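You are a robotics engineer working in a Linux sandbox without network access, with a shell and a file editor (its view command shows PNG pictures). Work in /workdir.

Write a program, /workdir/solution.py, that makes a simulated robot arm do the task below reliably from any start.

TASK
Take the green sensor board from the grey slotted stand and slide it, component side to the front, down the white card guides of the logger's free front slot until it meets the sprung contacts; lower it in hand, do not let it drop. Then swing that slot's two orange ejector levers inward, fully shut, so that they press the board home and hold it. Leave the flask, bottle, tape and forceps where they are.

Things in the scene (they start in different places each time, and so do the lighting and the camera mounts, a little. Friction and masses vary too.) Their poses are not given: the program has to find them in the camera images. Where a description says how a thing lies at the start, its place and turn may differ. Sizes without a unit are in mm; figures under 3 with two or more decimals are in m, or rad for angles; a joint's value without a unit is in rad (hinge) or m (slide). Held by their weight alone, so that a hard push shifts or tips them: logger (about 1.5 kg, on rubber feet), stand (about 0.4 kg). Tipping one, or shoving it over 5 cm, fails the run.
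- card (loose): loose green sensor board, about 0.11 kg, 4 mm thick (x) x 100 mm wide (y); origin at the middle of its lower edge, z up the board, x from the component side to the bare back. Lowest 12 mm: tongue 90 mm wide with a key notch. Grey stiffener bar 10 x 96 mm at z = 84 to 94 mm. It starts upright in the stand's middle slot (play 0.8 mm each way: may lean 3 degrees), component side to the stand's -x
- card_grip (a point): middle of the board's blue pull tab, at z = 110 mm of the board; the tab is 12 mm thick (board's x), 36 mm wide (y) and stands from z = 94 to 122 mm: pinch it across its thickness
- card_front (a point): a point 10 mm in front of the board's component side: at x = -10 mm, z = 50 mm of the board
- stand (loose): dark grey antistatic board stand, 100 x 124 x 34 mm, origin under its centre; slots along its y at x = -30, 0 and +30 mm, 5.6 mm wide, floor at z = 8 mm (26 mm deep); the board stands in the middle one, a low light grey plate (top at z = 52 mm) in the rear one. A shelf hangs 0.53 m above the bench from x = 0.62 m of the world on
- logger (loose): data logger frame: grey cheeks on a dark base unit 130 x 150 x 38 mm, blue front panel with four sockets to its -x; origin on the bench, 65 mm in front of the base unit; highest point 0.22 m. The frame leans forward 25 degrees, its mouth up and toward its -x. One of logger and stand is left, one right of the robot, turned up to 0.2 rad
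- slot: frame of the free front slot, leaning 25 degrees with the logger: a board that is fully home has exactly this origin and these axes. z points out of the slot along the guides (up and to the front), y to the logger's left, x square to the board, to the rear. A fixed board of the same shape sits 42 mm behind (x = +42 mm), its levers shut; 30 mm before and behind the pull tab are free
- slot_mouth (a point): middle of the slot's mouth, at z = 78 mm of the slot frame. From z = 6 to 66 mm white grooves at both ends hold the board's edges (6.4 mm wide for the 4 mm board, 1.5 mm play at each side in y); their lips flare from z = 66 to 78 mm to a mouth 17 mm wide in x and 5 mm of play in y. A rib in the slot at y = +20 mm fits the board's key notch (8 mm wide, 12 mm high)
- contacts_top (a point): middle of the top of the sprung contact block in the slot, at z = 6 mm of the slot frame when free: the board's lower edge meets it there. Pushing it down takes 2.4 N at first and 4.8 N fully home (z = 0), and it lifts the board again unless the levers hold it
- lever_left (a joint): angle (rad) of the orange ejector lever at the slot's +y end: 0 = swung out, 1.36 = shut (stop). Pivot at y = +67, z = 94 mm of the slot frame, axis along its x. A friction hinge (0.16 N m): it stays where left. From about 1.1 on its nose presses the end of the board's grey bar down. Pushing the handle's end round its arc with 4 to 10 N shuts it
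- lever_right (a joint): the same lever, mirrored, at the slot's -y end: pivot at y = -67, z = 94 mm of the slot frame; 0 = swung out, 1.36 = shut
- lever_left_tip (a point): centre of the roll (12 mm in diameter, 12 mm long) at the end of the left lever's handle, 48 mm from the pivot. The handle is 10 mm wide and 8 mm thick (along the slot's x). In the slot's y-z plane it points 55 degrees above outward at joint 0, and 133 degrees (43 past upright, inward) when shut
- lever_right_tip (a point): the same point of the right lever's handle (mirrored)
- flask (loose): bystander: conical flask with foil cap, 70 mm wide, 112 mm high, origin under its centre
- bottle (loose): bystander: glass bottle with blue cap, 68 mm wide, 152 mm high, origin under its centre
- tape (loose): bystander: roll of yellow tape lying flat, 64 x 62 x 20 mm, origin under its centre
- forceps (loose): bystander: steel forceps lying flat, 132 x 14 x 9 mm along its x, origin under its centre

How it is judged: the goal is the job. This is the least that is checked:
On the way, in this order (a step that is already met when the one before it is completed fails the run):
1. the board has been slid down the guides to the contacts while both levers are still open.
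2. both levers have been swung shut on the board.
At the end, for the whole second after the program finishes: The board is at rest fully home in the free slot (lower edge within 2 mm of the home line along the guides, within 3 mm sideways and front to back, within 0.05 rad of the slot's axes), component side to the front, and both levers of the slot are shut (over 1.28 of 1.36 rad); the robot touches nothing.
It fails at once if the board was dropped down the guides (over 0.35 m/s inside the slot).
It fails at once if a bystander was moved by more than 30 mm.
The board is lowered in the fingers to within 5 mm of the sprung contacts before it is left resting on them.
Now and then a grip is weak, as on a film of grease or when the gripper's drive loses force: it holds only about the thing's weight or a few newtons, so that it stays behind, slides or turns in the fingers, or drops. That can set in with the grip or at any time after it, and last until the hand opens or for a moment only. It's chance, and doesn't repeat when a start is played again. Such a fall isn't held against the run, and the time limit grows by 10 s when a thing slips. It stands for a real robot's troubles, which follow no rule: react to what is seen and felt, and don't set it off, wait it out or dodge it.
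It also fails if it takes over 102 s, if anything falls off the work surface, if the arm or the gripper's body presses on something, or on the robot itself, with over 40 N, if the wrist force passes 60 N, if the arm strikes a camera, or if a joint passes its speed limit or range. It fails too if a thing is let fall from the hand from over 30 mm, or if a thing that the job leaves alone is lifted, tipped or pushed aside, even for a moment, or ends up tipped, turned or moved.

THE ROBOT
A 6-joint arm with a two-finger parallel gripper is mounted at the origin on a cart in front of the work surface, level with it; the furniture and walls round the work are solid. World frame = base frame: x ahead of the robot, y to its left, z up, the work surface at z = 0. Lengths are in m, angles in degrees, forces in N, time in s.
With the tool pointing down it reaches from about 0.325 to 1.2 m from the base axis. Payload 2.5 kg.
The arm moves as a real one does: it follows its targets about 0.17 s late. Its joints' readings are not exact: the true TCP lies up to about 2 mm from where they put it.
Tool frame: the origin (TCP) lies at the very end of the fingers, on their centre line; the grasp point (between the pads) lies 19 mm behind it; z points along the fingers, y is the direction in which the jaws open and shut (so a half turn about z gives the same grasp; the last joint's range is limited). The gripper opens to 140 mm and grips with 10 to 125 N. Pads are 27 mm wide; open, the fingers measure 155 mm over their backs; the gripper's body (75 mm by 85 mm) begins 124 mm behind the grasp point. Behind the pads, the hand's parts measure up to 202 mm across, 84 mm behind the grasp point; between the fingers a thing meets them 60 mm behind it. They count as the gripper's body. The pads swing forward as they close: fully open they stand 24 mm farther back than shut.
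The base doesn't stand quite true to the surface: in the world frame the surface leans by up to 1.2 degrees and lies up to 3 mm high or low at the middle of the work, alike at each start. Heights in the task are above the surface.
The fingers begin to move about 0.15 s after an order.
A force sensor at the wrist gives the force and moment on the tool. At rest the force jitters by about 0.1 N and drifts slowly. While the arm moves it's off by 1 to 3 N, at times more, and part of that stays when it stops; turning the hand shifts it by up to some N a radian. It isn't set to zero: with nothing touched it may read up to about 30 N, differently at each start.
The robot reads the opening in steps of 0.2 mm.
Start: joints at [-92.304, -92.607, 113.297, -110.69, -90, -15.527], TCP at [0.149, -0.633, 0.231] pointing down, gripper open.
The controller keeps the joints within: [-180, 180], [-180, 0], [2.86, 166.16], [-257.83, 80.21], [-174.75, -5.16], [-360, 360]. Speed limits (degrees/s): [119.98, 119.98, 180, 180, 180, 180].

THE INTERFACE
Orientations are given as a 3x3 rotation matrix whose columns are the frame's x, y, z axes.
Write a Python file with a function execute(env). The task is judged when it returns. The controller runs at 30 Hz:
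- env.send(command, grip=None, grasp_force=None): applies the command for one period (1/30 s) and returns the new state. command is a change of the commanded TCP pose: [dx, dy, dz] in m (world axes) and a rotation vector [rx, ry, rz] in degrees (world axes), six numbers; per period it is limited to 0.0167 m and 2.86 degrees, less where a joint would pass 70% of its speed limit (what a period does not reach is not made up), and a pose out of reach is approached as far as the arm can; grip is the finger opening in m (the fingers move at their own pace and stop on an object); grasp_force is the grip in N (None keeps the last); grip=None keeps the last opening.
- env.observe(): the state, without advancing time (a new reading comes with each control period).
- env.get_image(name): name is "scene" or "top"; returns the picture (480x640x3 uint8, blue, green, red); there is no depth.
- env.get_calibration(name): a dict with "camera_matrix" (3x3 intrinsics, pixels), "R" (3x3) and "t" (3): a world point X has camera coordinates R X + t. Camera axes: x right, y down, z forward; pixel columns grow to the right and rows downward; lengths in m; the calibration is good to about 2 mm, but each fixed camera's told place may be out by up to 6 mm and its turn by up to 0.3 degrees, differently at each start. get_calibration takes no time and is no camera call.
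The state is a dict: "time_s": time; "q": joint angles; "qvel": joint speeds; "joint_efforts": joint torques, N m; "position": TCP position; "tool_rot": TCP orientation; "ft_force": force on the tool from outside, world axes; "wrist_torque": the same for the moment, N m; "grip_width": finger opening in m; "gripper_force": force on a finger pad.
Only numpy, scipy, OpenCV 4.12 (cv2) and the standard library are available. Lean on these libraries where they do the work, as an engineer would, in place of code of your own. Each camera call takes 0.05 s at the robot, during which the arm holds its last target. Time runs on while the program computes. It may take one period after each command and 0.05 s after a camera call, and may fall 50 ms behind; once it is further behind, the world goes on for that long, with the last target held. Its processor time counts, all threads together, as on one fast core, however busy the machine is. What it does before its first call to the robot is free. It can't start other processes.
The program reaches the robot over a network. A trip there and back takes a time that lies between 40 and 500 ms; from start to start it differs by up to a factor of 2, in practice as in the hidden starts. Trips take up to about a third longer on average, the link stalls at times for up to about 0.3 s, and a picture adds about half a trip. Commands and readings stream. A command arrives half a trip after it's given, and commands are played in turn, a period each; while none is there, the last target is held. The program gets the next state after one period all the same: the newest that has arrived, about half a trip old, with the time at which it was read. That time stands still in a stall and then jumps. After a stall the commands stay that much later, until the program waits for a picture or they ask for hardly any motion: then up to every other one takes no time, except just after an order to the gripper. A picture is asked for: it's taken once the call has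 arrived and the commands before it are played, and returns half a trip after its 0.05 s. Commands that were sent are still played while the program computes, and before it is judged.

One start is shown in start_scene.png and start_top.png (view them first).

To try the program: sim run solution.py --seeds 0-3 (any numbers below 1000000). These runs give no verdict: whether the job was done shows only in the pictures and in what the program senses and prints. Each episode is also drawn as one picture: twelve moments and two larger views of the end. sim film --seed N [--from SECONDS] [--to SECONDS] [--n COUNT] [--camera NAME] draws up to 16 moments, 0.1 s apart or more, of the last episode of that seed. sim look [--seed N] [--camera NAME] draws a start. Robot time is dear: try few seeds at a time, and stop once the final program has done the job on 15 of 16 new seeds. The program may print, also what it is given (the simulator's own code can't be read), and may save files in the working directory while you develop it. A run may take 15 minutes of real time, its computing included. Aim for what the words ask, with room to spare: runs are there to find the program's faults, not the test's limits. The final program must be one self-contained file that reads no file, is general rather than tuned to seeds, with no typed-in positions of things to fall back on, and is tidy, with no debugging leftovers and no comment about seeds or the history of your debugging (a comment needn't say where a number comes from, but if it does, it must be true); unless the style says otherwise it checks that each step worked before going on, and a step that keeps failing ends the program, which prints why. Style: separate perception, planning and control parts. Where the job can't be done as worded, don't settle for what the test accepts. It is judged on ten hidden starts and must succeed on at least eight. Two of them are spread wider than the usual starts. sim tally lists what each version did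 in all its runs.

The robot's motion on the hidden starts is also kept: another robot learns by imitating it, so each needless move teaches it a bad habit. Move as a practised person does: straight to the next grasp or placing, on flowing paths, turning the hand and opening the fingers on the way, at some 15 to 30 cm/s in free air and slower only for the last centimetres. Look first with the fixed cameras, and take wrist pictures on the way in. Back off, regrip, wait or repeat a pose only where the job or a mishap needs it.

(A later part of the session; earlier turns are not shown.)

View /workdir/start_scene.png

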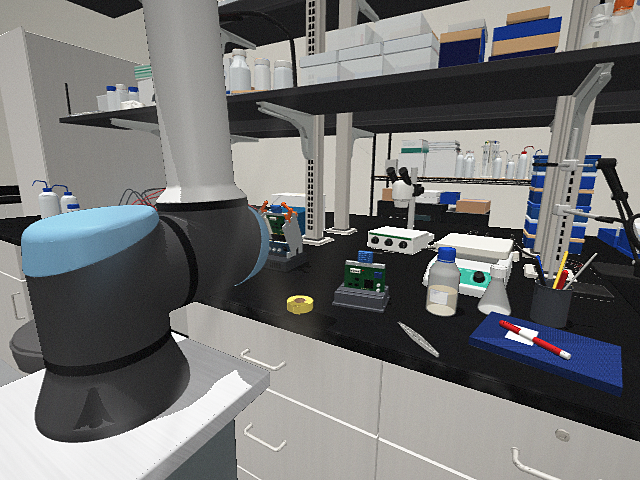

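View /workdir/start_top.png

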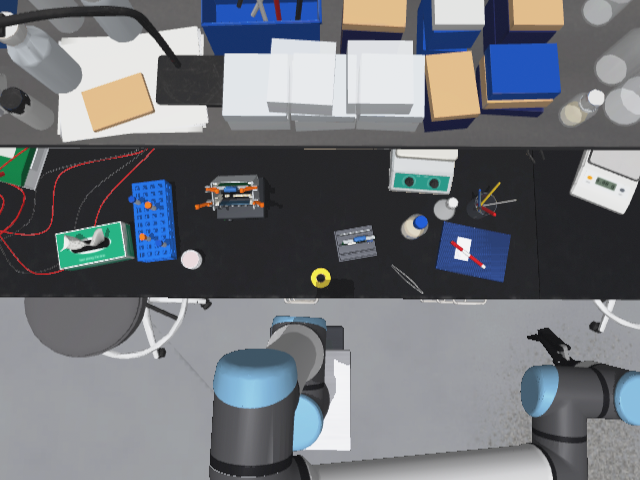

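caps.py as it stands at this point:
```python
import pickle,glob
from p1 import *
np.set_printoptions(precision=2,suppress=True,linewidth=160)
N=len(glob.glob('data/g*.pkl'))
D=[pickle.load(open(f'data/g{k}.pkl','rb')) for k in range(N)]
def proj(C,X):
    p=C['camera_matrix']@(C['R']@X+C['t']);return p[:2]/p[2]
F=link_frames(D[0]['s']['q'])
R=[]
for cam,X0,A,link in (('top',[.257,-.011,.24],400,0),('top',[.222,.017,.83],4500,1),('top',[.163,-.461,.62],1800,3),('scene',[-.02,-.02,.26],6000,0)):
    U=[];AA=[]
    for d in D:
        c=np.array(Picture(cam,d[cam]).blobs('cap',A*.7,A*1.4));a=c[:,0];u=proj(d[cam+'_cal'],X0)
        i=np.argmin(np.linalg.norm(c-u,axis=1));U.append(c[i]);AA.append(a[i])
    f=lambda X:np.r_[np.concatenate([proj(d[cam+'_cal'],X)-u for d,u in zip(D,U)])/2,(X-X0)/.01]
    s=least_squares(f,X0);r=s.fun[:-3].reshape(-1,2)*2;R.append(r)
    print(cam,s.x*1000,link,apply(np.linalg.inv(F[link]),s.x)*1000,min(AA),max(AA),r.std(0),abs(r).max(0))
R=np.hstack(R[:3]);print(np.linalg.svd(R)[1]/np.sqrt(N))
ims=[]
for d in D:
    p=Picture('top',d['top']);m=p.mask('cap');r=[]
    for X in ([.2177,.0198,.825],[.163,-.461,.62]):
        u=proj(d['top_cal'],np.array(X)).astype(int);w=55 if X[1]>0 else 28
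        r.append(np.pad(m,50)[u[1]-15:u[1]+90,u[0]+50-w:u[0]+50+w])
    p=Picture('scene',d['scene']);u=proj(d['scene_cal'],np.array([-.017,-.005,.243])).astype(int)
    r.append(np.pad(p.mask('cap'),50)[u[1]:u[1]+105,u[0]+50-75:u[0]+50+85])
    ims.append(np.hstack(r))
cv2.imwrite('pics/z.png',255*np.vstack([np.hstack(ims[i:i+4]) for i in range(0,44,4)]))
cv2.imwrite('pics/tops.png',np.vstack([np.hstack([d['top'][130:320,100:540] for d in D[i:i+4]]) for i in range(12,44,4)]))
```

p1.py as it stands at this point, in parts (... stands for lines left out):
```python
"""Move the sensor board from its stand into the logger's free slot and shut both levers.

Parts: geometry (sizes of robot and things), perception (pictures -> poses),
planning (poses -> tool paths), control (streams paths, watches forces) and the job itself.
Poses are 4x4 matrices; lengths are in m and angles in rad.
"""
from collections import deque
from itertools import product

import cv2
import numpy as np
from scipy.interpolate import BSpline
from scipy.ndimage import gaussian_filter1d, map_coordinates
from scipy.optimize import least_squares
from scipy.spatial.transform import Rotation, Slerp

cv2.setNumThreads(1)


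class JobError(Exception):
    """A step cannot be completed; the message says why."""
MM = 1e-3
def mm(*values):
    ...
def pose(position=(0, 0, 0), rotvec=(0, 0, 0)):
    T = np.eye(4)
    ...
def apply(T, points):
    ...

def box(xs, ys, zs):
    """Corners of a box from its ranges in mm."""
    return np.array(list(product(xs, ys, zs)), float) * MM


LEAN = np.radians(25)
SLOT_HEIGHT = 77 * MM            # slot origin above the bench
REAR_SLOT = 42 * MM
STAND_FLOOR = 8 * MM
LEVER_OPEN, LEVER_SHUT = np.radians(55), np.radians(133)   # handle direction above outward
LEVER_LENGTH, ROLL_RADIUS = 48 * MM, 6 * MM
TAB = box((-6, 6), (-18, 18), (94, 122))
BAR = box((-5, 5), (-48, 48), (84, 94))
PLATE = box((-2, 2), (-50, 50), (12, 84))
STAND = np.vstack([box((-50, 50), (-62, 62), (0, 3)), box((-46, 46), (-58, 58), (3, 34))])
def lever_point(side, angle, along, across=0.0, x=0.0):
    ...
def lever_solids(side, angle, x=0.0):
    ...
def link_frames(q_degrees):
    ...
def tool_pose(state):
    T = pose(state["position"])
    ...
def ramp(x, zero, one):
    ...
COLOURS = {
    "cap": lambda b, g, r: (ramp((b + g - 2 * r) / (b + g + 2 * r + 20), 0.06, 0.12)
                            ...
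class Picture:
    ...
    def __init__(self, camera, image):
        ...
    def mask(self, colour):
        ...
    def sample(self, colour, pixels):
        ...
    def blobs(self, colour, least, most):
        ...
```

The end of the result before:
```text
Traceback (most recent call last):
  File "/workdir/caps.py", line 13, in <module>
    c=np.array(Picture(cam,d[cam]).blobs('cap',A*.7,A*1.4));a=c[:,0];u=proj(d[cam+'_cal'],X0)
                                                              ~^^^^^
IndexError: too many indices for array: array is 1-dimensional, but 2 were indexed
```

```bash
cd /workdir; sed -i 's/A\*.7,A\*1.4/A*.6,A*1.6/; s/.24\],400,0/.24],480,0/' caps.py; python3 caps.py; python3 - <<'E'
from p1 import *
import pickle
D=[pickle.load(open(f'data/g{k}.pkl','rb')) for k in range(44)]
ims=[np.hstack([Picture('top',d['top']).mask('cap')[290:450,210:360],Picture('top',d['top']).mask('cap')[290:450,510:600],Picture('scene',d['scene']).mask('cap')[150:310,0:200]]) for d in D]
cv2.imwrite('pics/z.png',cv2.resize((255*np.vstack([np.hstack(ims[i:i+4]) for i in range(0,44,4)])).astype(np.uint8),None,fx=.7,fy=.7))
E
```

View /workdir/pics/z.png

```text
top [252.12 -10.47 238.76] 0 [ -0.32  57.76 252.34] 295.2414900449582 308.6139534883721 [1.44 1.37] [3.19 2.95]
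top [217.64  19.88 823.83] 1 [-30.47  -0.66 216.67] 257.1312448083541 280.98065528742393 [2.16 2.21] [5.99 5.19]
top [ 162.01 -463.72  616.43] 3 [-24.81   6.53 -49.45] 539.6813234184718 567.007816091954 [2.22 1.81] [4.88 3.58]
scene [-17.07  -5.43 242.97] 0 [ -6.11  61.97 -16.84] 78.83790291262136 116.11467166532772 [2.57 2.11] [6.35 5.22]
[3.53 2.82 0.77 0.54 0.48 0.39]
[ WARN:0@2.421] global loadsave.cpp:1063 imwrite_ Unsupported depth image for selected encoder is fallbacked to CV_8U.
```

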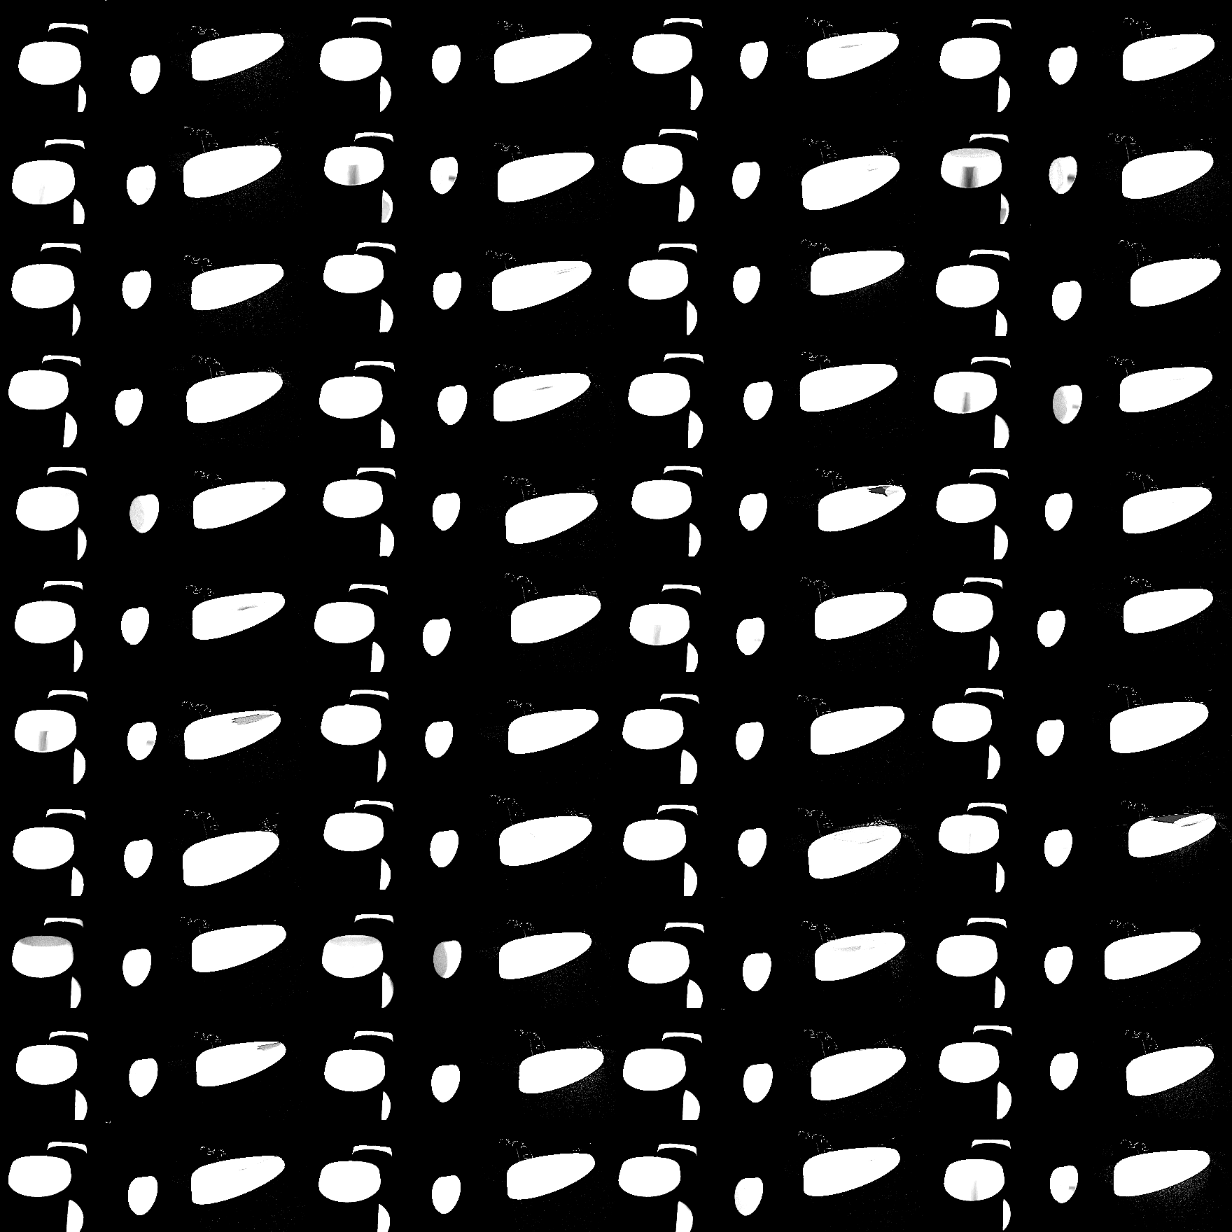

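```bash
cd /workdir; cat > p2.py <<'E'


def peak_offset(before, at, after):
    """Vertex of the parabola through three equally spaced samples."""
    bend = before - 2 * at + after
    return 0.5 * (before - after) / bend if abs(bend) > 1e-12 else 0.0


def match_shape(mask, polygons, centre, radius, reach):
    """Pixel at which `centre` lies when the polygons around it are slid onto the mask, or None."""
    zoom = 4
    corner = np.asarray(centre) - radius - 0.5
    template = np.zeros(((2 * radius + 1) * zoom,) * 2, np.uint8)
    for polygon in polygons:
        points = np.round(((polygon - corner) * zoom - 0.5) * 16).astype(np.int32)
        cv2.fillConvexPoly(template, cv2.convexHull(points), 1, shift=4)
    template = cv2.GaussianBlur(template.astype(np.float32), (0, 0), 0.6 * zoom)
    size = 2 * (radius + reach) + 1
    patch = cv2.getRectSubPix(mask, (size, size), tuple(map(float, centre)))
    cost = cv2.matchTemplate(cv2.resize(patch, None, fx=zoom, fy=zoom), template, cv2.TM_SQDIFF)
    least, _, (col, row), _ = cv2.minMaxLoc(cost)
    if least > 0.5 * np.sum(template ** 2) or not (0 < min(col, row) and max(col, row) < len(cost) - 1):
        return None
    found = np.array([col + peak_offset(*cost[row, col - 1:col + 2]), row + peak_offset(*cost[row - 1:row + 2, col])])
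    return centre + found / zoom - reach


class Survey:
    """Joint estimate of the cameras' errors, the bench, the logger and the board from all sightings."""

    # The arm's blue joint caps tie the cameras to the robot: link, centre of the visible part, area in pixels.
    CAPS = {"top": ((0, mm(-0.3, 57.8, 252.3), 480), (1, mm(-30.5, -0.7, 216.7), 4500),
                    (3, mm(-24.8, 6.5, -49.5), 1800)),
            "scene": ((0, mm(-6.1, 62.0, -16.8), 6000),)}
    CAMERA_SPREAD = np.r_[mm(3, 3, 3), np.radians([0.15] * 3)]
    SPREAD = {"top": CAMERA_SPREAD, "scene": CAMERA_SPREAD,
              "bench": np.array([2.5 * MM, 0.01, 0.01]),     # height amid the work, slopes along x and y
              "logger": np.ones(3), "stand": np.ones(3),     # x, y, turn
              "seat": np.array([2 * MM, 0.03])}              # the board's shift and lean in the stand
    LEVERS = [(side, angle, x) for angle, x in ((LEVER_OPEN, 0.0), (LEVER_SHUT, REAR_SLOT)) for side in (1, -1)]

    def __init__(self, calibrations):
        self.calibrations = calibrations
        self.values = {name: np.zeros(len(spread)) for name, spread in self.SPREAD.items()}
        self.work_centre = np.zeros(2)
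        self.sightings = []          # (camera, body, point of the body, pixel, pixel error)
        self.stand_turn = 0.0

    def on_bench(self, x, y, turn):
        height, slope_x, slope_y = self.values["bench"]
        z = height + slope_x * (x - self.work_centre[0]) + slope_y * (y - self.work_centre[1])
        return pose((x, y, z), (slope_y, -slope_x, 0)) @ pose(rotvec=(0, 0, turn))

    def frame(self, body):
        """World pose of "slot", "stand", "board" (as it sits in the stand) or "world"."""
        if body == "slot":
            return self.on_bench(*self.values["logger"]) @ pose((0, 0, SLOT_HEIGHT), (0, -LEAN, 0))
        if body == "stand":
            return self.on_bench(*self.values["stand"])
        if body == "board":
            shift, lean = self.values["seat"]
            return self.frame("stand") @ pose((0, shift, STAND_FLOOR), (0, lean, 0))
        return np.eye(4)

    def projection(self, camera):
        told, error = self.calibrations[camera], self.values[camera]
        extrinsic = pose(told["t"])
        extrinsic[:3, :3] = told["R"]
        return told["camera_matrix"] @ (pose(error[:3], error[3:]) @ extrinsic)[:3]

    def project(self, camera, points):
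        rays = apply(self.projection(camera), points)
        return rays[..., :2] / rays[..., 2:]

    def at_height(self, camera, pixel, z):
        P = self.projection(camera)
        x, y, w = np.linalg.solve(np.c_[P[:, :2], P[:, 2] * z + P[:, 3]], [*pixel, 1.0])
        return np.array([x / w, y / w, z])

    def misfits(self):
        """Distance of each sighting from its prediction, in units of its error."""
        frames = {body: self.frame(body) for body in {s[1] for s in self.sightings}}
        cameras = {camera: self.projection(camera) for camera in self.calibrations}
        rays = np.array([cameras[camera] @ (frames[body] @ (*point, 1.0)) for camera, body, point, *_ in self.sightings])
        return (rays[:, :2] / rays[:, 2:] - [s[3] for s in self.sightings]) / [[s[4]] for s in self.sightings]

    def solve(self):
        spread = np.concatenate(list(self.SPREAD.values()))
        cuts = np.cumsum([len(s) for s in self.SPREAD.values()])[:-1]

        def residuals(scaled):
            self.values = dict(zip(self.SPREAD, np.split(scaled * spread, cuts)))
            misfit = self.misfits().ravel()
            robust = misfit / (1 + (misfit / 2) ** 2) ** 0.3
            return np.r_[robust, scaled, (self.values["stand"][2] - self.stand_turn) / 0.007]

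        start = np.concatenate(list(self.values.values())) / spread
        residuals(least_squares(residuals, start, x_scale="jac", ftol=1e-3, max_nfev=6).x)

    def sight(self, picture, colour, body, solids, point, radius, reach, error):
        """Look for the part of a body around `point` and note where it shows."""
        T = self.frame(body)
        polygons = [self.project(picture.camera, apply(T, solid)) for solid in solids]
        centre = self.project(picture.camera, apply(T, point))
        pixel = match_shape(picture.mask(colour), polygons, centre, radius, reach)
        if pixel is not None:
            self.sightings.append((picture.camera, body, point, pixel, error))
        return pixel is not None

    def forget(self, *bodies):
        self.sightings = [s for s in self.sightings if s[1] not in bodies]

    def sight_robot(self, picture, joints):
        """Sight the joint caps of the arm in its start posture."""
        links = link_frames(joints)
        for link, centre, area in self.CAPS[picture.camera]:
            point = apply(links[link], centre)
            for pixel in picture.blobs("cap", 0.6 * area, 1.6 * area):
                if np.linalg.norm(pixel - self.project(picture.camera, point)) < 12:
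                    error = 0.4 if picture.camera == "top" else 1.0
                    self.sightings.append((picture.camera, "world", point, pixel, error))

    def sight_logger(self, picture):
        """Sight the four lever tips and the fixed board's tab; returns how many were found."""
        solids = [solid for lever in self.LEVERS for solid in lever_solids(*lever)]
        found = sum(self.sight(picture, "orange", "slot", solids, lever_point(side, angle, LEVER_LENGTH, x=x), 5, 5, 0.25)
                    for side, angle, x in self.LEVERS)
        tab = TAB + (REAR_SLOT, 0, 0)
        return found + self.sight(picture, "blue", "slot", [tab], tab.mean(0), 9, 5, 0.6)

    def sight_board(self, picture):
        """Sight the board in the stand; returns how many of its features were found."""
        found = self.sight(picture, "blue", "board", [TAB], TAB.mean(0), 10, 5, 0.3)
        if picture.camera == "scene" and found:
            face = box((-2,), (-50, 50), (26, 84))
            found += sum(self.sight(picture, "green", "board", [face], mm(-2, y, 84), 5, 5, 0.5) for y in (-50, 50))
        return found

    def find_logger(self, top):
        """Place the logger at the blue tab that has four orange levers around it."""
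        lean = pose((0, 0, SLOT_HEIGHT), (0, -LEAN, 0))
        tab = apply(lean, TAB.mean(0) + (REAR_SLOT, 0, 0))
        handles = apply(lean, [lever_point(side, angle, along, x=x)
                               for side, angle, x in self.LEVERS for along in mm(20, 30, 40, 48)])
        turns = np.radians(np.arange(-60, 61, 1.5))
        rotations = Rotation.from_rotvec(turns[:, None] * (0, 0, 1)).as_matrix()
        best = (0.0,)
        for pixel in top.blobs("blue", 20, 200):
            origins = self.at_height("top", pixel, tab[2]) - rotations @ tab
            points = origins[:, None] + handles @ rotations.transpose(0, 2, 1)
            scores = gaussian_filter1d(top.sample("orange", self.project("top", points)).mean(1), 1)
            k = scores.argmax()
            best = max(best, (scores[k], *origins[k, :2], turns[k]))
        self.forget("slot")
        if best[0] > 0.4:
            self.values["logger"] = np.array(best[1:])
            if self.sight_logger(top) >= 3:
                return
        raise JobError("the logger with its open levers is not in the top picture")

    def find_stand(self, top):
        """Place the stand at the blue tab that crosses a bright bar; its ribs give its turn."""
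        logger = self.frame("slot")[:2, 3]
        turns = np.radians(np.arange(-75, 76, 3.0))
        rotations = Rotation.from_rotvec(turns[:, None] * (0, 0, 1)).as_matrix().transpose(0, 2, 1)
        bar = box((0,), (-42, -36, -30, 30, 36, 42), (-14,))
        beside = box((-14, 14), (-10, 0, 10), (0,))
        best = (0.0,)
        for pixel in top.blobs("blue", 20, 160):
            tab = self.at_height("top", pixel, STAND_FLOOR + TAB.mean(0)[2])
            if not 0.11 < np.linalg.norm(tab[:2] - logger) < 0.7 or tab[0] > SHELF_EDGE + 0.05:
                continue

            def seen(colour, points):
                return top.sample(colour, self.project("top", tab + points @ rotations)).mean(1)

            scores = (seen("light", bar) * (1 - seen("blue", bar)) * (1 - seen("blue", beside))
                      * seen("blue", box((0,), (-14, -7, 0, 7, 14), (0,))))
            k = scores.argmax()
            best = max(best, (scores[k], *tab[:2], turns[k]))
        self.forget("board", "stand")
        if best[0] < 0.3:
            return False
        self.values["stand"] = np.array(best[1:])
        self.values["seat"] = np.zeros(2)
        self.stand_turn = self.values["stand"][2] = self.rib_direction(top, *best[1:])
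        return self.sight_board(top)

    def rib_direction(self, top, x, y, guess):
        """The turn at which the stand's slots and edges give the sharpest profile across it."""
        grid = box(np.arange(-58, 59), np.arange(-50, 51, 2.5), (34,))
        turns = guess + np.radians(np.arange(-12, 12.1, 0.75))
        sharpness = []
        for turn in turns:
            light = top.sample("light", self.project("top", apply(self.on_bench(x, y, turn), grid)))
            sharpness.append(np.sum(np.diff(np.log(light + 0.1).reshape(117, -1).mean(1)) ** 2))
        k = np.clip(np.argmax(sharpness), 1, len(turns) - 2)
        return turns[k] + peak_offset(*sharpness[k - 1:k + 2]) * (turns[1] - turns[0])

    def first_look(self, top, scene, joints):
        self.sight_robot(top, joints)
        self.sight_robot(scene, joints)
        self.find_logger(top)
        if not self.find_stand(top):
            raise JobError("the board in its stand is not in the top picture")
        self.work_centre = (self.values["logger"][:2] + self.values["stand"][:2]) / 2
        self.solve()
        # The arm's shoulder may hide the left one of the two from the scene camera.
        if self.values["stand"][1] < self.values["logger"][1]:
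            self.sight_board(scene)
        else:
            self.sight_logger(scene)
        self.solve()
E
sed -i 's/^REAR_SLOT = .*/&\nSHELF_EDGE, SHELF_HEIGHT = 0.62, 0.53/' p1.py
cat > t.py <<'E'
import pickle,time,sys
exec(open('p1.py').read()+open('p2.py').read())
np.set_printoptions(precision=2,suppress=True,linewidth=200)
D=[pickle.load(open(f'data/g{k}.pkl','rb')) for k in range(44)]
def overlay(S,im,cam,body,solids,c,r=42,s=4):
    T=S.frame(body) if isinstance(body,str) else body;u=S.project(cam,apply(T,c)).astype(int)
    o=cv2.resize(cv2.getRectSubPix(im,(2*r+1,2*r+1),tuple(map(float,u))),None,fx=s,fy=s,interpolation=cv2.INTER_CUBIC)
    for so in solids:
        p=((S.project(cam,apply(T,so))-u+r+.5)*s-.5)*16
        cv2.polylines(o,[cv2.convexHull(p.astype(np.int32))],True,(0,255,255),1,cv2.LINE_AA,4)
    return o
LS=[s for l in Survey.LEVERS for s in lever_solids(*l)]+[TAB+(REAR_SLOT,0,0),PLATE+(REAR_SLOT,0,0)]
if __name__=='__main__':
  ims=[];res={};B=[]
  for k,d in enumerate(D):
    t=time.process_time();S=Survey({n:d[n+'_cal'] for n in('top','scene')})
    S.first_look(Picture('top',d['top']),Picture('scene',d['scene']),d['s']['q']);v=S.values
    m=S.misfits()
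    print(k,round(time.process_time()-t,2),len(m),abs(m).max().round(1),v['logger']*[1e3,1e3,57.3],v['stand']*[1e3,1e3,57.3],v['seat']*[1e3,57.3],v['bench']*[1e3,57.3,57.3])
    b='stand' if v['stand'][1]<v['logger'][1] else 'logger';B.append([*v[b][:2],b=='logger',S.on_bench(*v[b])[2,3]])
    for s,r in zip(S.sightings,m): res.setdefault((s[0],s[1],tuple((s[2]*1e2).round().tolist())),[]).append(r*s[4])
    ims.append(np.hstack([overlay(S,d[c],c,b,so,mm(0,0,z)) for c in('top','scene') for b,so,z in(('slot',LS,100),('board',[TAB,BAR,PLATE,STAND-mm(0,0,8)],50))]))
  for k,r in res.items():print(k,len(r),np.mean(r,0),np.std(r,0))
  B=np.array(B);A=np.c_[B[:,0]-.5,B[:,1],B[:,2],np.ones(len(B))];c=np.linalg.lstsq(A,B[:,3])[0];print(c*1000,np.std(A@c-B[:,3])*1e3)
  cv2.imwrite('pics/z.png',np.vstack([ims[i] for i in (5,10,13,29)]))
E
python3 t.py
```

View /workdir/pics/z.png

```text
0 0.13 13 12.4 [498.79 211.09   3.89] [470.4  -52.47 -12.93] [ 0.   -0.24] [-1.2  -0.   -0.32]
1 0.12 15 6.4 [623.98 -37.78  10.  ] [482.09 170.36 -23.38] [0. 0.] [-0.72 -0.13 -0.74]
2 0.1 13 11.8 [518.51 198.55  -8.79] [ 527.44 -212.68  -36.3 ] [0. 0.] [ 0.59  0.18 -0.35]
3 0.11 13 12.0 [527.46 175.03  -9.91] [ 460.26 -124.24   -7.91] [-0.   -0.42] [ 0.79 -0.03 -0.58]
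4 0.1 13 9.7 [565.88 223.37  -9.05] [ 443.25 -210.72  -15.45] [-0.   -0.08] [-0.04 -0.12 -0.61]
5 0.11 15 10.9 [553.28 -91.48  -4.99] [468.12 192.89  14.99] [0. 0.] [-0.78 -0.33 -0.7 ]
6 0.1 13 3.1 [583.33 215.07  -2.88] [ 482.67 -112.25  -10.02] [-0.  -0.2] [ 0.39 -0.1  -0.77]
7 0.09 13 8.8 [609.14 176.72   2.45] [485.96 -86.05 -14.1 ] [ 0.   -0.52] [ 1.81 -0.11 -0.51]
8 0.11 15 8.2 [ 629.48 -157.17   -9.83] [505.54  55.78  16.28] [-0.  0.] [ 0.35 -0.29 -0.03]
9 0.12 15 10.1 [ 619.07 -134.5     5.97] [537.11 101.5   -9.03] [0. 0.] [ 1.23 -0.38 -0.34]
10 0.09 13 8.5 [585.67  17.08  -7.73] [ 499.4  -203.15   12.57] [-0.   -0.09] [ 1.75 -0.06 -0.58]
11 0.09 13 9.4 [530.27 144.97   7.79] [447.91 -86.16  36.79] [-0.    0.16] [-0.73  0.22 -0.43]
12 0.1 13 8.6 [626.21 137.52  -1.97] [465.09 -34.13  26.82] [-0.   -0.09] [ 0.05  0.14 -0.56]
13 0.12 15 11.7 [ 531.38 -193.72    7.78] [452.39 195.49  -1.44] [0. 0.] [ 1.22 -0.48 -0.34]
14 0.11 15 6.7 [567.36 -26.58  -3.33] [395.38 184.51  -8.49] [0. 0.] [-0.56 -0.28 -0.89]
15 0.09 13 10.3 [551.45 186.15  -9.79] [ 498.49 -223.83    5.16] [-0.   -0.04] [ 0.19 -0.01 -0.6 ]
16 0.1 13 6.5 [582.78 224.47  -2.96] [ 387.93 -185.82   11.87] [-0.   -0.11] [-0.09 -0.   -0.81]
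17 0.12 15 9.6 [ 622.93 -124.34   -9.36] [550.44 175.84  21.28] [-0.  0.] [ 0.39 -0.54 -0.53]
18 0.11 15 5.0 [ 614.82 -119.43   -3.44] [458.08 176.82  17.61] [0. 0.] [ 0.01 -0.14 -0.19]
19 0.11 15 6.2 [ 538.27 -198.61   -3.05] [514.16 243.    13.  ] [0. 0.] [-2.43 -0.13 -0.92]
20 0.1 13 3.2 [530.01 102.29 -10.44] [434.8  -87.74  -8.27] [-0.   -0.55] [ 0.98 -0.07 -0.51]
21 0.1 13 8.9 [549.13 161.41   4.36] [ 412.2  -163.08  -27.44] [ 0.   -0.18] [ 1.23 -0.1  -0.29]
22 0.11 15 9.0 [561.84 -82.53  10.05] [423.19 168.73  -6.84] [0. 0.] [-1.49 -0.29 -0.34]
23 0.12 15 6.6 [ 591.36 -141.11    0.95] [519.6   53.48  -9.09] [0. 0.] [ 0.41 -0.32 -0.54]
24 0.09 13 11.8 [546.43 193.52   1.63] [543.61  -8.35  32.91] [-0.    0.01] [-0.03  0.19 -0.51]
25 0.1 13 8.4 [566.02 116.34  -2.86] [454.26 -52.99  -1.77] [-0.   -0.47] [-0.59  0.01 -0.35]
26 0.1 13 11.2 [592.03 108.6    4.65] [ 427.62 -105.46  -17.88] [ 0.   -0.31] [ 0.09 -0.08 -0.19]
27 0.11 15 10.9 [ 545.37 -208.87   -3.72] [473.84  77.    -9.12] [0. 0.] [ 1.23 -0.33 -0.19]
28 0.1 13 6.9 [549.04 146.94  -5.14] [ 483.56 -237.81  -18.37] [-0.   -0.44] [ 1.42 -0.03 -0.59]
29 0.1 13 8.1 [621.88 248.48  -1.7 ] [510.34 -47.4   -3.56] [-0.   -0.17] [-0.24 -0.05 -0.56]
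30 0.1 13 9.3 [565.52 186.39   1.92] [466.93 -15.83   8.03] [-0.   -0.12] [-2.13  0.09 -0.25]
31 0.11 15 10.1 [592.94 -53.04   4.09] [489.98 178.44  -3.69] [0. 0.] [-2.06 -0.04 -0.84]
32 0.1 13 11.8 [541.48 212.95  -3.37] [ 434.01 -170.92  -36.46] [ 0.   -0.29] [ 0.7   0.09 -0.22]
33 0.1 13 11.9 [530.71 148.21   3.22] [ 438.73 -184.97   10.84] [-0.   -0.04] [ 0.63 -0.02 -0.66]
34 0.09 13 7.9 [574.37 191.65  -5.6 ] [ 551.18 -118.11  -19.15] [ 0.  -0.6] [-0.26  0.05 -0.49]
35 0.11 15 9.4 [ 594.46 -155.8    -3.74] [479.31  39.12  10.28] [-0.  0.] [ 0.43 -0.34 -0.18]
36 0.1 13 7.1 [519.45 167.51  -2.06] [ 507.6  -114.4    25.76] [-0.   -0.06] [ 0.65  0.11 -0.5 ]
37 0.1 13 9.1 [607.56 144.54   7.49] [ 420.44 -221.98    6.12] [-0.  -0.1] [ 0.33 -0.05 -0.65]
38 0.1 13 7.4 [554.15  34.59   2.87] [ 542.58 -216.63  -11.8 ] [-0.  -0.2] [ 0.58 -0.04 -0.5 ]
39 0.09 13 4.5 [568.15 157.77  -5.78] [553.98 -39.64   6.87] [-0.   -0.09] [-0.25  0.   -0.74]
40 0.1 13 5.7 [575.95 242.75  10.04] [ 518.11 -151.78   -6.5 ] [-0.   -0.25] [ 0.83 -0.   -0.62]
41 0.11 15 9.5 [ 533.62 -146.18   -6.18] [519.01  58.83 -17.6 ] [0. 0.] [-0.29 -0.42 -0.46]
42 0.09 13 12.0 [608.8   73.42   4.39] [ 567.49 -143.32   -0.82] [-0.   -0.12] [ 0.17  0.03 -0.54]
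43 0.09 13 2.8 [565.12  80.1    2.76] [ 428.6  -265.53   -6.96] [-0.   -0.24] [ 0.76 -0.17 -0.65]
('top', 'world', (25.0, -1.0, 24.0)) 44 [0.02 0.07] [0.26 0.24]
('top', 'world', (22.0, 2.0, 82.0)) 44 [0.03 0.  ] [0.13 0.14]
('top', 'world', (16.0, -46.0, 62.0)) 44 [-0.07 -0.  ] [0.17 0.15]
('scene', 'world', (-2.0, -1.0, 24.0)) 44 [ 0.15 -0.17] [0.41 0.34]
('top', 'slot', (0.0, 9.0, 13.0)) 44 [-1.65 -0.12] [0.8  0.08]
('top', 'slot', (0.0, -9.0, 13.0)) 44 [ 1.58 -0.02] [0.9  0.07]
('top', 'slot', (4.0, 3.0, 13.0)) 44 [0.09 0.29] [0.11 0.29]
('top', 'slot', (4.0, -3.0, 13.0)) 44 [-0.1  0. ] [0.11 0.18]
('top', 'slot', (4.0, 0.0, 11.0)) 44 [ 0.06 -0.11] [0.14 0.12]
('top', 'board', (-0.0, 0.0, 11.0)) 44 [ 0.02 -0.01] [0.07 0.04]
('scene', 'board', (-0.0, 0.0, 11.0)) 29 [0.11 0.1 ] [0.09 0.08]
('scene', 'board', (-0.0, -5.0, 8.0)) 29 [-1.03  0.02] [0.65 0.33]
('scene', 'board', (-0.0, 5.0, 8.0)) 29 [ 0.07 -0.23] [0.18 0.23]
('scene', 'slot', (0.0, 9.0, 13.0)) 15 [-1.31  0.08] [0.81 0.13]
('scene', 'slot', (0.0, -9.0, 13.0)) 15 [1.37 0.79] [0.82 0.62]
('scene', 'slot', (4.0, 3.0, 13.0)) 15 [ 0.32 -0.5 ] [0.23 0.22]
('scene', 'slot', (4.0, -3.0, 13.0)) 15 [-0.33 -0.06] [0.2  0.06]
('scene', 'slot', (4.0, 0.0, 11.0)) 15 [-0.2   0.21] [0.14 0.16]
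[  1.06 -10.92  -0.94   0.22] 0.7998644011612539
```

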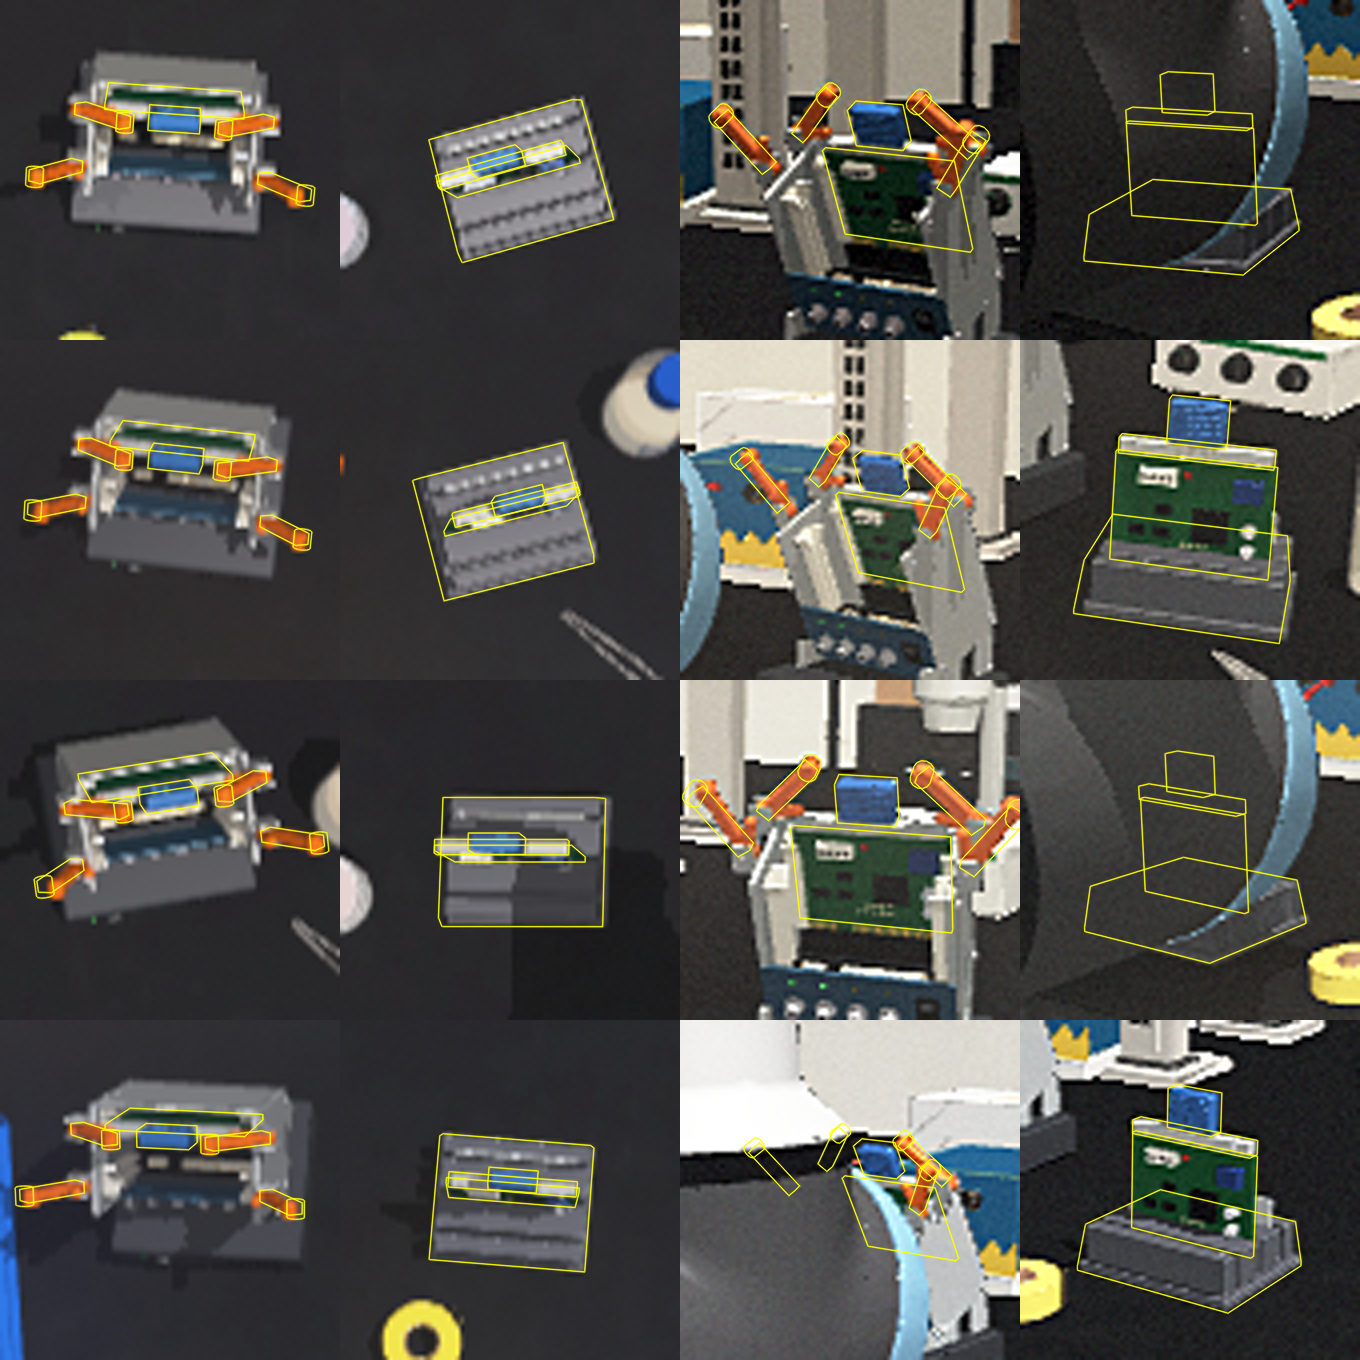

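```bash
cd /workdir; python3 - <<'E'
s=open('p1.py').read()
s=s.replace('SLOT_HEIGHT = 77','SLOT_HEIGHT = 76')
open('p1.py','w').write(s)
s=open('p2.py').read()
s=s.replace('''              "seat": np.array([2 * MM, 0.03])}              # the board's shift and lean in the stand
''','''              "levers": np.array([0.3, 0.3]),                # joint angles, left and right
              "seat": np.array([0.01])}                      # the board's lean in the stand
''')
s=s.replace('''        """World pose of "slot", "stand", "board" (as it sits in the stand) or "world"."""
''','''        """World pose of "slot", a front lever (+1, -1), "board" (as it sits in the stand) or "world"."""
        if body in (1, -1):
            pivot, joint = lever_point(body, 0, 0), self.lever_joint(body)
            return self.frame("slot") @ pose(pivot, (body * joint, 0, 0)) @ pose(-pivot)
''')
a=s.index('        if body == "stand"');b=s.index('        return np.eye(4)')
s=s[:a]+'''        if body == "board":
            return self.on_bench(*self.values["stand"]) @ pose((0, 0, STAND_FLOOR), (0, self.values["seat"][0], 0))
'''+s[b:]
s=s.replace('''    def frame(self''','''    def lever_joint(self, side):
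        return self.values["levers"][int(side < 0)]

    def frame(self''')
a=s.index('        solids = [solid for lever');b=s.index('        tab = TAB + (REAR')
s=s[:a]+'''        world = [apply(self.frame("slot" if x else side), solid)
                 for side, angle, x in self.LEVERS for solid in lever_solids(side, angle, x)]
        found = 0
        for side, angle, x in self.LEVERS:
            body = "slot" if x else side
            solids = [apply(np.linalg.inv(self.frame(body)), solid) for solid in world]
            found += self.sight(picture, "orange", body, solids, lever_point(side, angle, LEVER_LENGTH, x=x), 5, 5, 0.3)
'''+s[b:]
s=s.replace('found += sum(self.sight(picture, "green", "board", [face], mm(-2, y, 84), 5, 5, 0.5) for y in (-50, 50))','found += self.sight(picture, "green", "board", [face], mm(-2, 50, 84), 5, 5, 0.5)')
s=s.replace('self.forget("slot")','self.forget("slot", 1, -1)').replace('self.forget("board", "stand")','self.forget("board")').replace('["seat"] = np.zeros(2)','["seat"] = np.zeros(1)')
s+='''
    def board_in_plane(self, scene, expected):
        """Shift (y, z) and turn about the tab that lay the expected board on its green outline, and the fit (0 to 1)."""
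        heights, widths = np.linspace(18, 80, 11), np.linspace(-44, 44, 13)
        edge = mm(*[(y, z) for y in (-50, 50) for z in heights], *[(y, 84) for y in widths])
        outward = np.array([(y, 0) for y in (-1, 1) for _ in heights] + [(0, 1) for _ in widths])
        P = self.projection("scene") @ expected @ pose(mm(-2, 0, 0))
        tab = TAB.mean(0)[1:]

        def contrast(trials, gap):
            c, s = np.cos(trials[:, 2:]), np.sin(trials[:, 2:])
            green = []
            for y, z in ((edge - gap * outward - tab).T, (edge + gap * outward - tab).T):
                y, z = tab[0] + trials[:, :1] + c * y - s * z, tab[1] + trials[:, 1:2] + s * y + c * z
                u, v, w = (row[1] * y + row[2] * z + row[3] for row in P)
                green.append(cv2.remap(scene.mask("green"), np.float32(u / w), np.float32(v / w), cv2.INTER_LINEAR))
            return (green[0] - green[1]).mean(1)

        def grid(*axes):
            return np.stack(np.meshgrid(*axes), -1).reshape(-1, 3)

        trials = grid(np.arange(-15, 16, 3) * MM, np.arange(-30, 13, 3) * MM, np.radians(np.arange(-36, 37, 3)))
        best = trials[contrast(trials, 4 * MM).argmax()]
        for step in (1.0, 0.3):
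            steps = np.arange(-4, 5) * step
            trials = best + grid(steps * MM, steps * MM, np.radians(steps))
            scores = (contrast(trials, 1.5 * MM) + contrast(trials, 3 * MM)) / 2
            best = trials[scores.argmax()]
        return best, scores.max()
'''
open('p2.py','w').write(s)
E
sed -i "s/v\['seat'\]\*\[1e3,57.3\]/v['levers']/" t.py; python3 t.py | tail -26
cat > p3.py <<'E'


# ======================================================================== planning

PERIOD = 1 / 30
FREE_SPEED = 0.28
ACCELERATION = 0.7
TURN_RADIUS = 0.28               # converts turning into path length, and so limits its rate
FINGER_HALF_WIDTH = 13.5 * MM
HAND = np.array([[0, -1, 0, 0], [-1, 0, 0, 0], [0, 0, -1, 0], [0, 0, 0, 1.0]])   # tool axes in board or slot axes
GRASP = pose(mm(0, 0, 95)) @ HAND                                                # tool in the board's frame
ABOVE_MOUTH = 104 * MM           # the board's lower edge along the slot before it goes in

Leg = namedtuple("Leg", "pose speed blend", defaults=(0.0,))


def plan(start, legs, tool=np.eye(4)):
    """Tool poses, one a period, along legs whose corners are rounded within `blend`.

    The legs are poses of a frame in which the tool has the pose `tool`.
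    """
    first = start @ np.linalg.inv(tool)
    base = Rotation.from_matrix(first[:3, :3])
    knots = np.array([np.r_[T[:3, 3], TURN_RADIUS * (Rotation.from_matrix(T[:3, :3]) * base.inv()).as_rotvec()]
                      for T in [first] + [leg.pose for leg in legs]])
    lengths = np.linalg.norm(np.diff(knots, axis=0), axis=1) + 1e-9
    blends = np.array([0.0] + [leg.blend for leg in legs[:-1]] + [0.0])
    shares = 1 / np.maximum(lengths, blends[:-1] + blends[1:])
    u = np.linspace(0, 1, 41)[1:, None]
    points, limits = [knots[:1]], [[0.0]]
    for k, leg in enumerate(legs):
        corner = knots[k + 1]
        entry = corner + (knots[k] - corner) * blends[k + 1] * shares[k]
        points.append(points[-1][-1] * (1 - u) + entry * u)
        limits.append(np.full(len(u), leg.speed))
        if blends[k + 1]:
            leave = corner + (knots[k + 2] - corner) * blends[k + 1] * shares[k + 1]
            points.append(entry * (1 - u) ** 2 + 2 * corner * u * (1 - u) + leave * u ** 2)
            bend = np.linalg.norm(entry - 2 * corner + leave) + 1e-9
            pace = np.linalg.norm((corner - entry) * (1 - u) + (leave - corner) * u, axis=1)
            limits.append(np.minimum(np.linspace(leg.speed, legs[k + 1].speed, len(u)),
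                                     2 * pace * np.sqrt(ACCELERATION / bend)))
    points, speeds = np.vstack(points), np.concatenate(limits)
    speeds[-1] = 0.0
    steps = np.linalg.norm(np.diff(points, axis=0), axis=1)
    gain = 2 * ACCELERATION * np.r_[0, np.cumsum(steps)]
    squared = np.minimum.accumulate(speeds ** 2 - gain) + gain
    squared = np.minimum.accumulate((squared + gain)[::-1])[::-1] - gain
    speeds = np.sqrt(np.maximum(squared, 1e-8))
    times = np.r_[0, np.cumsum(2 * steps / (speeds[:-1] + speeds[1:]))]
    ticks = np.arange(1, np.ceil(times[-1] / PERIOD) + 2) * PERIOD
    samples = np.array([np.interp(ticks, times, column) for column in points.T]).T
    poses = np.tile(np.eye(4), (len(ticks), 1, 1))
    poses[:, :3, 3] = samples[:, :3]
    poses[:, :3, :3] = (Rotation.from_rotvec(samples[:, 3:] / TURN_RADIUS) * base).as_matrix()
    return poses @ tool


def raised(T, height):
    """The pose shifted along its own z."""
    return T @ pose((0, 0, height))


def clear_of_shelf(T):
    """The tool pose leaned back about its tip as far as keeps the wrist in front of the shelf."""
    excess = max(0.0, apply(T, (0, 0, -0.40))[0] - (SHELF_EDGE - 0.075))
    return pose(T[:3, 3], (0, -excess / 0.40, 0)) @ pose(-T[:3, 3]) @ T


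def reach_legs(start, board):
    """Round the base, above all that stands on the bench, and down onto the tab."""
    grasp = board @ GRASP
    above = clear_of_shelf(raised(grasp, -0.17))
    legs = [Leg(above, FREE_SPEED, 0.10), Leg(clear_of_shelf(raised(grasp, -0.035)), FREE_SPEED, 0.01), Leg(grasp, 0.08)]
    if np.linalg.norm(start[:2, 3] - above[:2, 3]) > 0.35:
        middle = between(start, above, 0.5)
        middle[:2, 3] *= max(1.0, 0.47 / np.linalg.norm(middle[:2, 3]))
        middle[2, 3] = above[2, 3]
        legs.insert(0, Leg(middle, FREE_SPEED, 0.25))
    return legs


def between(A, B, share):
    turn = Rotation.from_matrix(A[:3, :3].T @ B[:3, :3]).as_rotvec()
    return pose(share * (B[:3, 3] - A[:3, 3])) @ A @ pose(rotvec=share * turn)


def carry_legs(board, slot):
    """Board poses out of the stand, over the levers and down to the slot's mouth, leaning on the way."""
    out = board @ pose(mm(0, 0, 34), (0, -np.radians(4), 0))
    over = slot @ pose(mm(0, 0, 172), (0, np.radians(5), 0))
    up = between(out, over, 0.4)
    up[:3, 3] = min(out[0, 3], over[0, 3] + 0.03), out[1, 3], over[2, 3] + 0.012
    return [Leg(out, 0.09, 0.008), Leg(up, FREE_SPEED, 0.07), Leg(over, FREE_SPEED, 0.045),
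            Leg(raised(slot, ABOVE_MOUTH), 0.15)]


def pusher(slot, side, corner):
    """Tool pose that puts the shut fingers' inner corner at a slot-frame point."""
    return slot @ pose(corner + (0, side * FINGER_HALF_WIDTH, 0)) @ HAND


def lever_approach_legs(start, slot, side, angle):
    """Up, across above the handles and down outside the lever's roll."""
    here = apply(np.linalg.inv(slot), start[:3, 3])
    beside = lever_point(side, angle, LEVER_LENGTH) + mm(0, side * 13, -8)
    return [Leg(slot @ pose((here[0], here[1], 158 * MM)) @ HAND, 0.15, 0.018),
            Leg(pusher(slot, side, np.r_[0, beside[1] + side * 4 * MM, 158 * MM]), FREE_SPEED, 0.018),
            Leg(pusher(slot, side, beside), 0.12, 0.005)]


def lever_arc_legs(slot, side, angle, end):
    """The fingers' side pushes the roll up to the top of its arc, then their corner takes the handle down."""
    legs = []
    for a in np.linspace(angle, end, 9):
        corner = lever_point(side, a, 41 * MM, 5 * MM)
        corner[1] = side * max(abs(corner[1]), abs(lever_point(side, a, LEVER_LENGTH)[1]) + ROLL_RADIUS)
        legs.append(Leg(pusher(slot, side, corner), np.interp(a, np.radians([105, 125]), [0.06, 0.025]), 0.004))
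    return legs


# ========================================================================= control

class Arm:
    """Streams tool poses to the robot and keeps its latest readings."""

    def __init__(self, env):
        self.env = env
        self.state = env.observe()
        self.target = tool_pose(self.state)
        self.history = deque([self.state], maxlen=5)

    @property
    def pose(self):
        return tool_pose(self.state)

    @property
    def opening(self):
        return self.state["grip_width"]

    @property
    def force(self):
        return np.mean([s["ft_force"] for s in list(self.history)[-2:]], axis=0)

    def step(self, target=None, grip=None):
        target = self.target if target is None else target
        turn = Rotation.from_matrix(target[:3, :3] @ self.target[:3, :3].T).as_rotvec(degrees=True)
        self.state = self.env.send(np.r_[target[:3, 3] - self.target[:3, 3], turn], grip=grip,
                                   grasp_force=None if grip is None else GRIP_FORCE)
        self.target = target
        if self.state["time_s"] > self.history[-1]["time_s"]:
            self.history.append(self.state)

    def follow(self, path, stop=lambda: False, grips=None):
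        """Play the path, giving the openings in `grips` at their indices; False if `stop` cut it short."""
        for k, target in enumerate(path):
            self.step(target, (grips or {}).get(k))
            if stop():
                return False
        return True

    def move(self, legs, tool=np.eye(4), **options):
        return self.follow(plan(self.target, legs, tool), **options)

    def wait(self, done, seconds):
        for _ in range(round(seconds / PERIOD)):
            if done():
                return True
            self.step()
        return done()

    def steady(self, key, tolerance):
        return np.ptp([s[key] for s in self.history], axis=0).max() < tolerance

    def near_target(self, distance):
        return np.linalg.norm(self.state["position"] - self.target[:3, 3]) < distance

    def settle(self):
        self.wait(lambda: self.near_target(3 * MM) and self.steady("position", 0.4 * MM), 1.5)

    def look(self, camera):
        return Picture(camera, self.env.get_image(camera))
E
sed -i 's/^from collections import deque/from collections import deque, namedtuple/; /BSpline/d; s/import Rotation, Slerp/import Rotation/' p1.py
cat > p4.py <<'E'

GRIP_FORCE=25
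def execute(env):
    arm=Arm(env)
    S=Survey({n:env.get_calibration(n) for n in('top','scene')})
    S.first_look(arm.look('top'),arm.look('scene'),arm.state['q'])
    board,slot=S.frame('board'),S.frame('slot')
    arm.move(reach_legs(arm.target,board),grips={0:.036})
    arm.wait(lambda:0,.1);arm.step(grip=0)
    arm.wait(lambda:arm.opening<.02 and arm.steady('grip_width',.0003),2.5)
    print(arm.opening,arm.state['gripper_force'])
    arm.move(carry_legs(board,slot),GRASP);arm.settle()
    p=arm.look('scene');arm.look('top')
    d,f=S.board_in_plane(p,arm.pose@np.linalg.inv(GRASP));print(d*[1e3,1e3,57.3],f)
    f0=arm.force
    arm.move([Leg(raised(slot,.06),.04),Leg(raised(slot,.012),.06),Leg(raised(slot,-.003),.005)],GRASP,stop=lambda:np.linalg.norm(arm.force-f0)>10);arm.settle()
    arm.move([Leg(raised(slot,.005),.02)],GRASP)
    arm.step(grip=.028);arm.wait(lambda:arm.opening>.022,2)
    for side in (1,-1):
        a=LEVER_OPEN+S.lever_joint(side)
        arm.move(lever_approach_legs(arm.target,slot,side,a)+lever_arc_legs(slot,side,a,np.radians(126)),grips={14:0})
        arm.move([Leg(raised(arm.target,.014),.006)],stop=lambda:np.linalg.norm(arm.force-f0)>18);arm.settle();arm.look('scene')
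    arm.move([Leg(raised(arm.target,-.09),.2)]);arm.settle();arm.look('scene');arm.look('top')
E
cat > dev_tail.py <<'E'

_execute=execute
def execute(env):
    import pickle,time
    L={'s':[],'c':[],'im':[],'cal':{n:env.get_calibration(n) for n in('top','scene')},'s0':env.observe()}
    class W:
        observe=staticmethod(env.observe);get_calibration=staticmethod(env.get_calibration)
        def send(s,c,grip=None,grasp_force=None):
            st=env.send(c,grip=grip,grasp_force=grasp_force);L['s'].append(st);L['c'].append((c,grip));return st
        def get_image(s,n):
            im=env.get_image(n);L['im'].append((n,len(L['s']),im,env.observe()));return im
    try:_execute(W())
    finally:pickle.dump(L,open(f'logs/new_{int(abs(L["cal"]["top"]["t"][1])*1e7)}.pkl','wb'));print('log',int(abs(L["cal"]["top"]["t"][1])*1e7))
E
mkdir -p logs; cat > run.sh <<'E'
cat p1.py p2.py p3.py p4.py > solution.py; cat solution.py dev_tail.py $2 > dev.py
sim run dev.py --seeds $1 | tee last.txt | grep -v '^    log \|printed:'
awk '/^seed/{s=$2;sub(":","",s)} /^    log /{system("mv logs/new_"$2".pkl logs/s"s".pkl")}' last.txt
E
bash run.sh 5
```

```text
36 0.14 12 1.0 [519.47 168.72  -2.49] [ 507.31 -113.77   25.74] [ 0.16 -0.01] [ 1.18  0.01 -0.13]
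37 0.12 12 1.6 [607.74 145.56   7.88] [ 420.17 -221.59    6.09] [0.08 0.15] [ 0.87 -0.09 -0.4 ]
38 0.13 12 0.9 [554.45  35.31   2.98] [ 542.16 -216.17  -11.87] [0.13 0.11] [ 1.02 -0.06 -0.31]
39 0.13 12 1.4 [568.02 159.3   -5.87] [553.52 -38.83   6.82] [0.09 0.07] [ 0.47 -0.04 -0.22]
40 0.14 12 0.8 [575.6  243.57  10.37] [ 517.48 -151.23   -6.57] [0.11 0.08] [ 1.59 -0.08 -0.35]
41 0.13 15 3.7 [ 534.64 -148.15   -6.26] [519.3   57.84 -17.6 ] [0.12 0.25] [-0.15 -0.17 -0.92]
42 0.12 12 1.1 [608.85  74.67   4.66] [ 567.07 -142.72   -0.87] [0.09 0.19] [ 0.61 -0.05 -0.23]
43 0.12 12 0.7 [565.15  80.92   2.87] [ 428.23 -264.99   -7.02] [0.04 0.05] [ 1.62 -0.14 -0.39]
('top', 'world', (25.0, -1.0, 24.0)) 44 [-0.03  0.03] [0.26 0.23]
('top', 'world', (22.0, 2.0, 82.0)) 44 [0.01 0.  ] [0.13 0.14]
('top', 'world', (16.0, -46.0, 62.0)) 44 [-0.02  0.01] [0.16 0.15]
('scene', 'world', (-2.0, -1.0, 24.0)) 44 [ 0.1  -0.12] [0.4  0.32]
('top', 1, (0.0, 9.0, 13.0)) 44 [-0.    0.01] [0.11 0.08]
('top', -1, (0.0, -9.0, 13.0)) 44 [-0.07  0.08] [0.27 0.1 ]
('top', 'slot', (4.0, 3.0, 13.0)) 44 [0.08 0.11] [0.11 0.16]
('top', 'slot', (4.0, -3.0, 13.0)) 44 [-0.09 -0.15] [0.12 0.18]
('top', 'slot', (4.0, 0.0, 11.0)) 44 [ 0.04 -0.28] [0.13 0.1 ]
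('top', 'board', (-0.0, 0.0, 11.0)) 44 [ 0.01 -0.01] [0.07 0.04]
('scene', 'board', (-0.0, 0.0, 11.0)) 29 [0.01 0.13] [0.09 0.06]
('scene', 'board', (-0.0, 5.0, 8.0)) 29 [-0.1  -0.28] [0.17 0.19]
('scene', 1, (0.0, 9.0, 13.0)) 15 [-0.17 -0.12] [0.08 0.1 ]
('scene', -1, (0.0, -9.0, 13.0)) 15 [0.09 0.05] [0.19 0.11]
('scene', 'slot', (4.0, 3.0, 13.0)) 15 [ 0.37 -0.21] [0.17 0.17]
('scene', 'slot', (4.0, -3.0, 13.0)) 15 [-0.2   0.15] [0.16 0.15]
('scene', 'slot', (4.0, 0.0, 11.0)) 15 [-0.08  0.4 ] [0.14 0.18]
[  0.7  -10.84  -0.     0.14] 0.8389434405580081
seed 5: stopped at 23.23 s: the force at the wrist passed 60 N (23.23 s, 0.15 s of it while the program computed)
  peaks (forces smoothed over 0.04 s; joint_speed as a share of its limit): {'wrist_N': 60.42, 'joint_speed': 0.39}
    0.010763 27.115569412708282
    [-2.6       -2.6        0.6000442] 0.69746554
seed 5 drawn, picture: /workdir/pics/film_45_5.png
1 run
```

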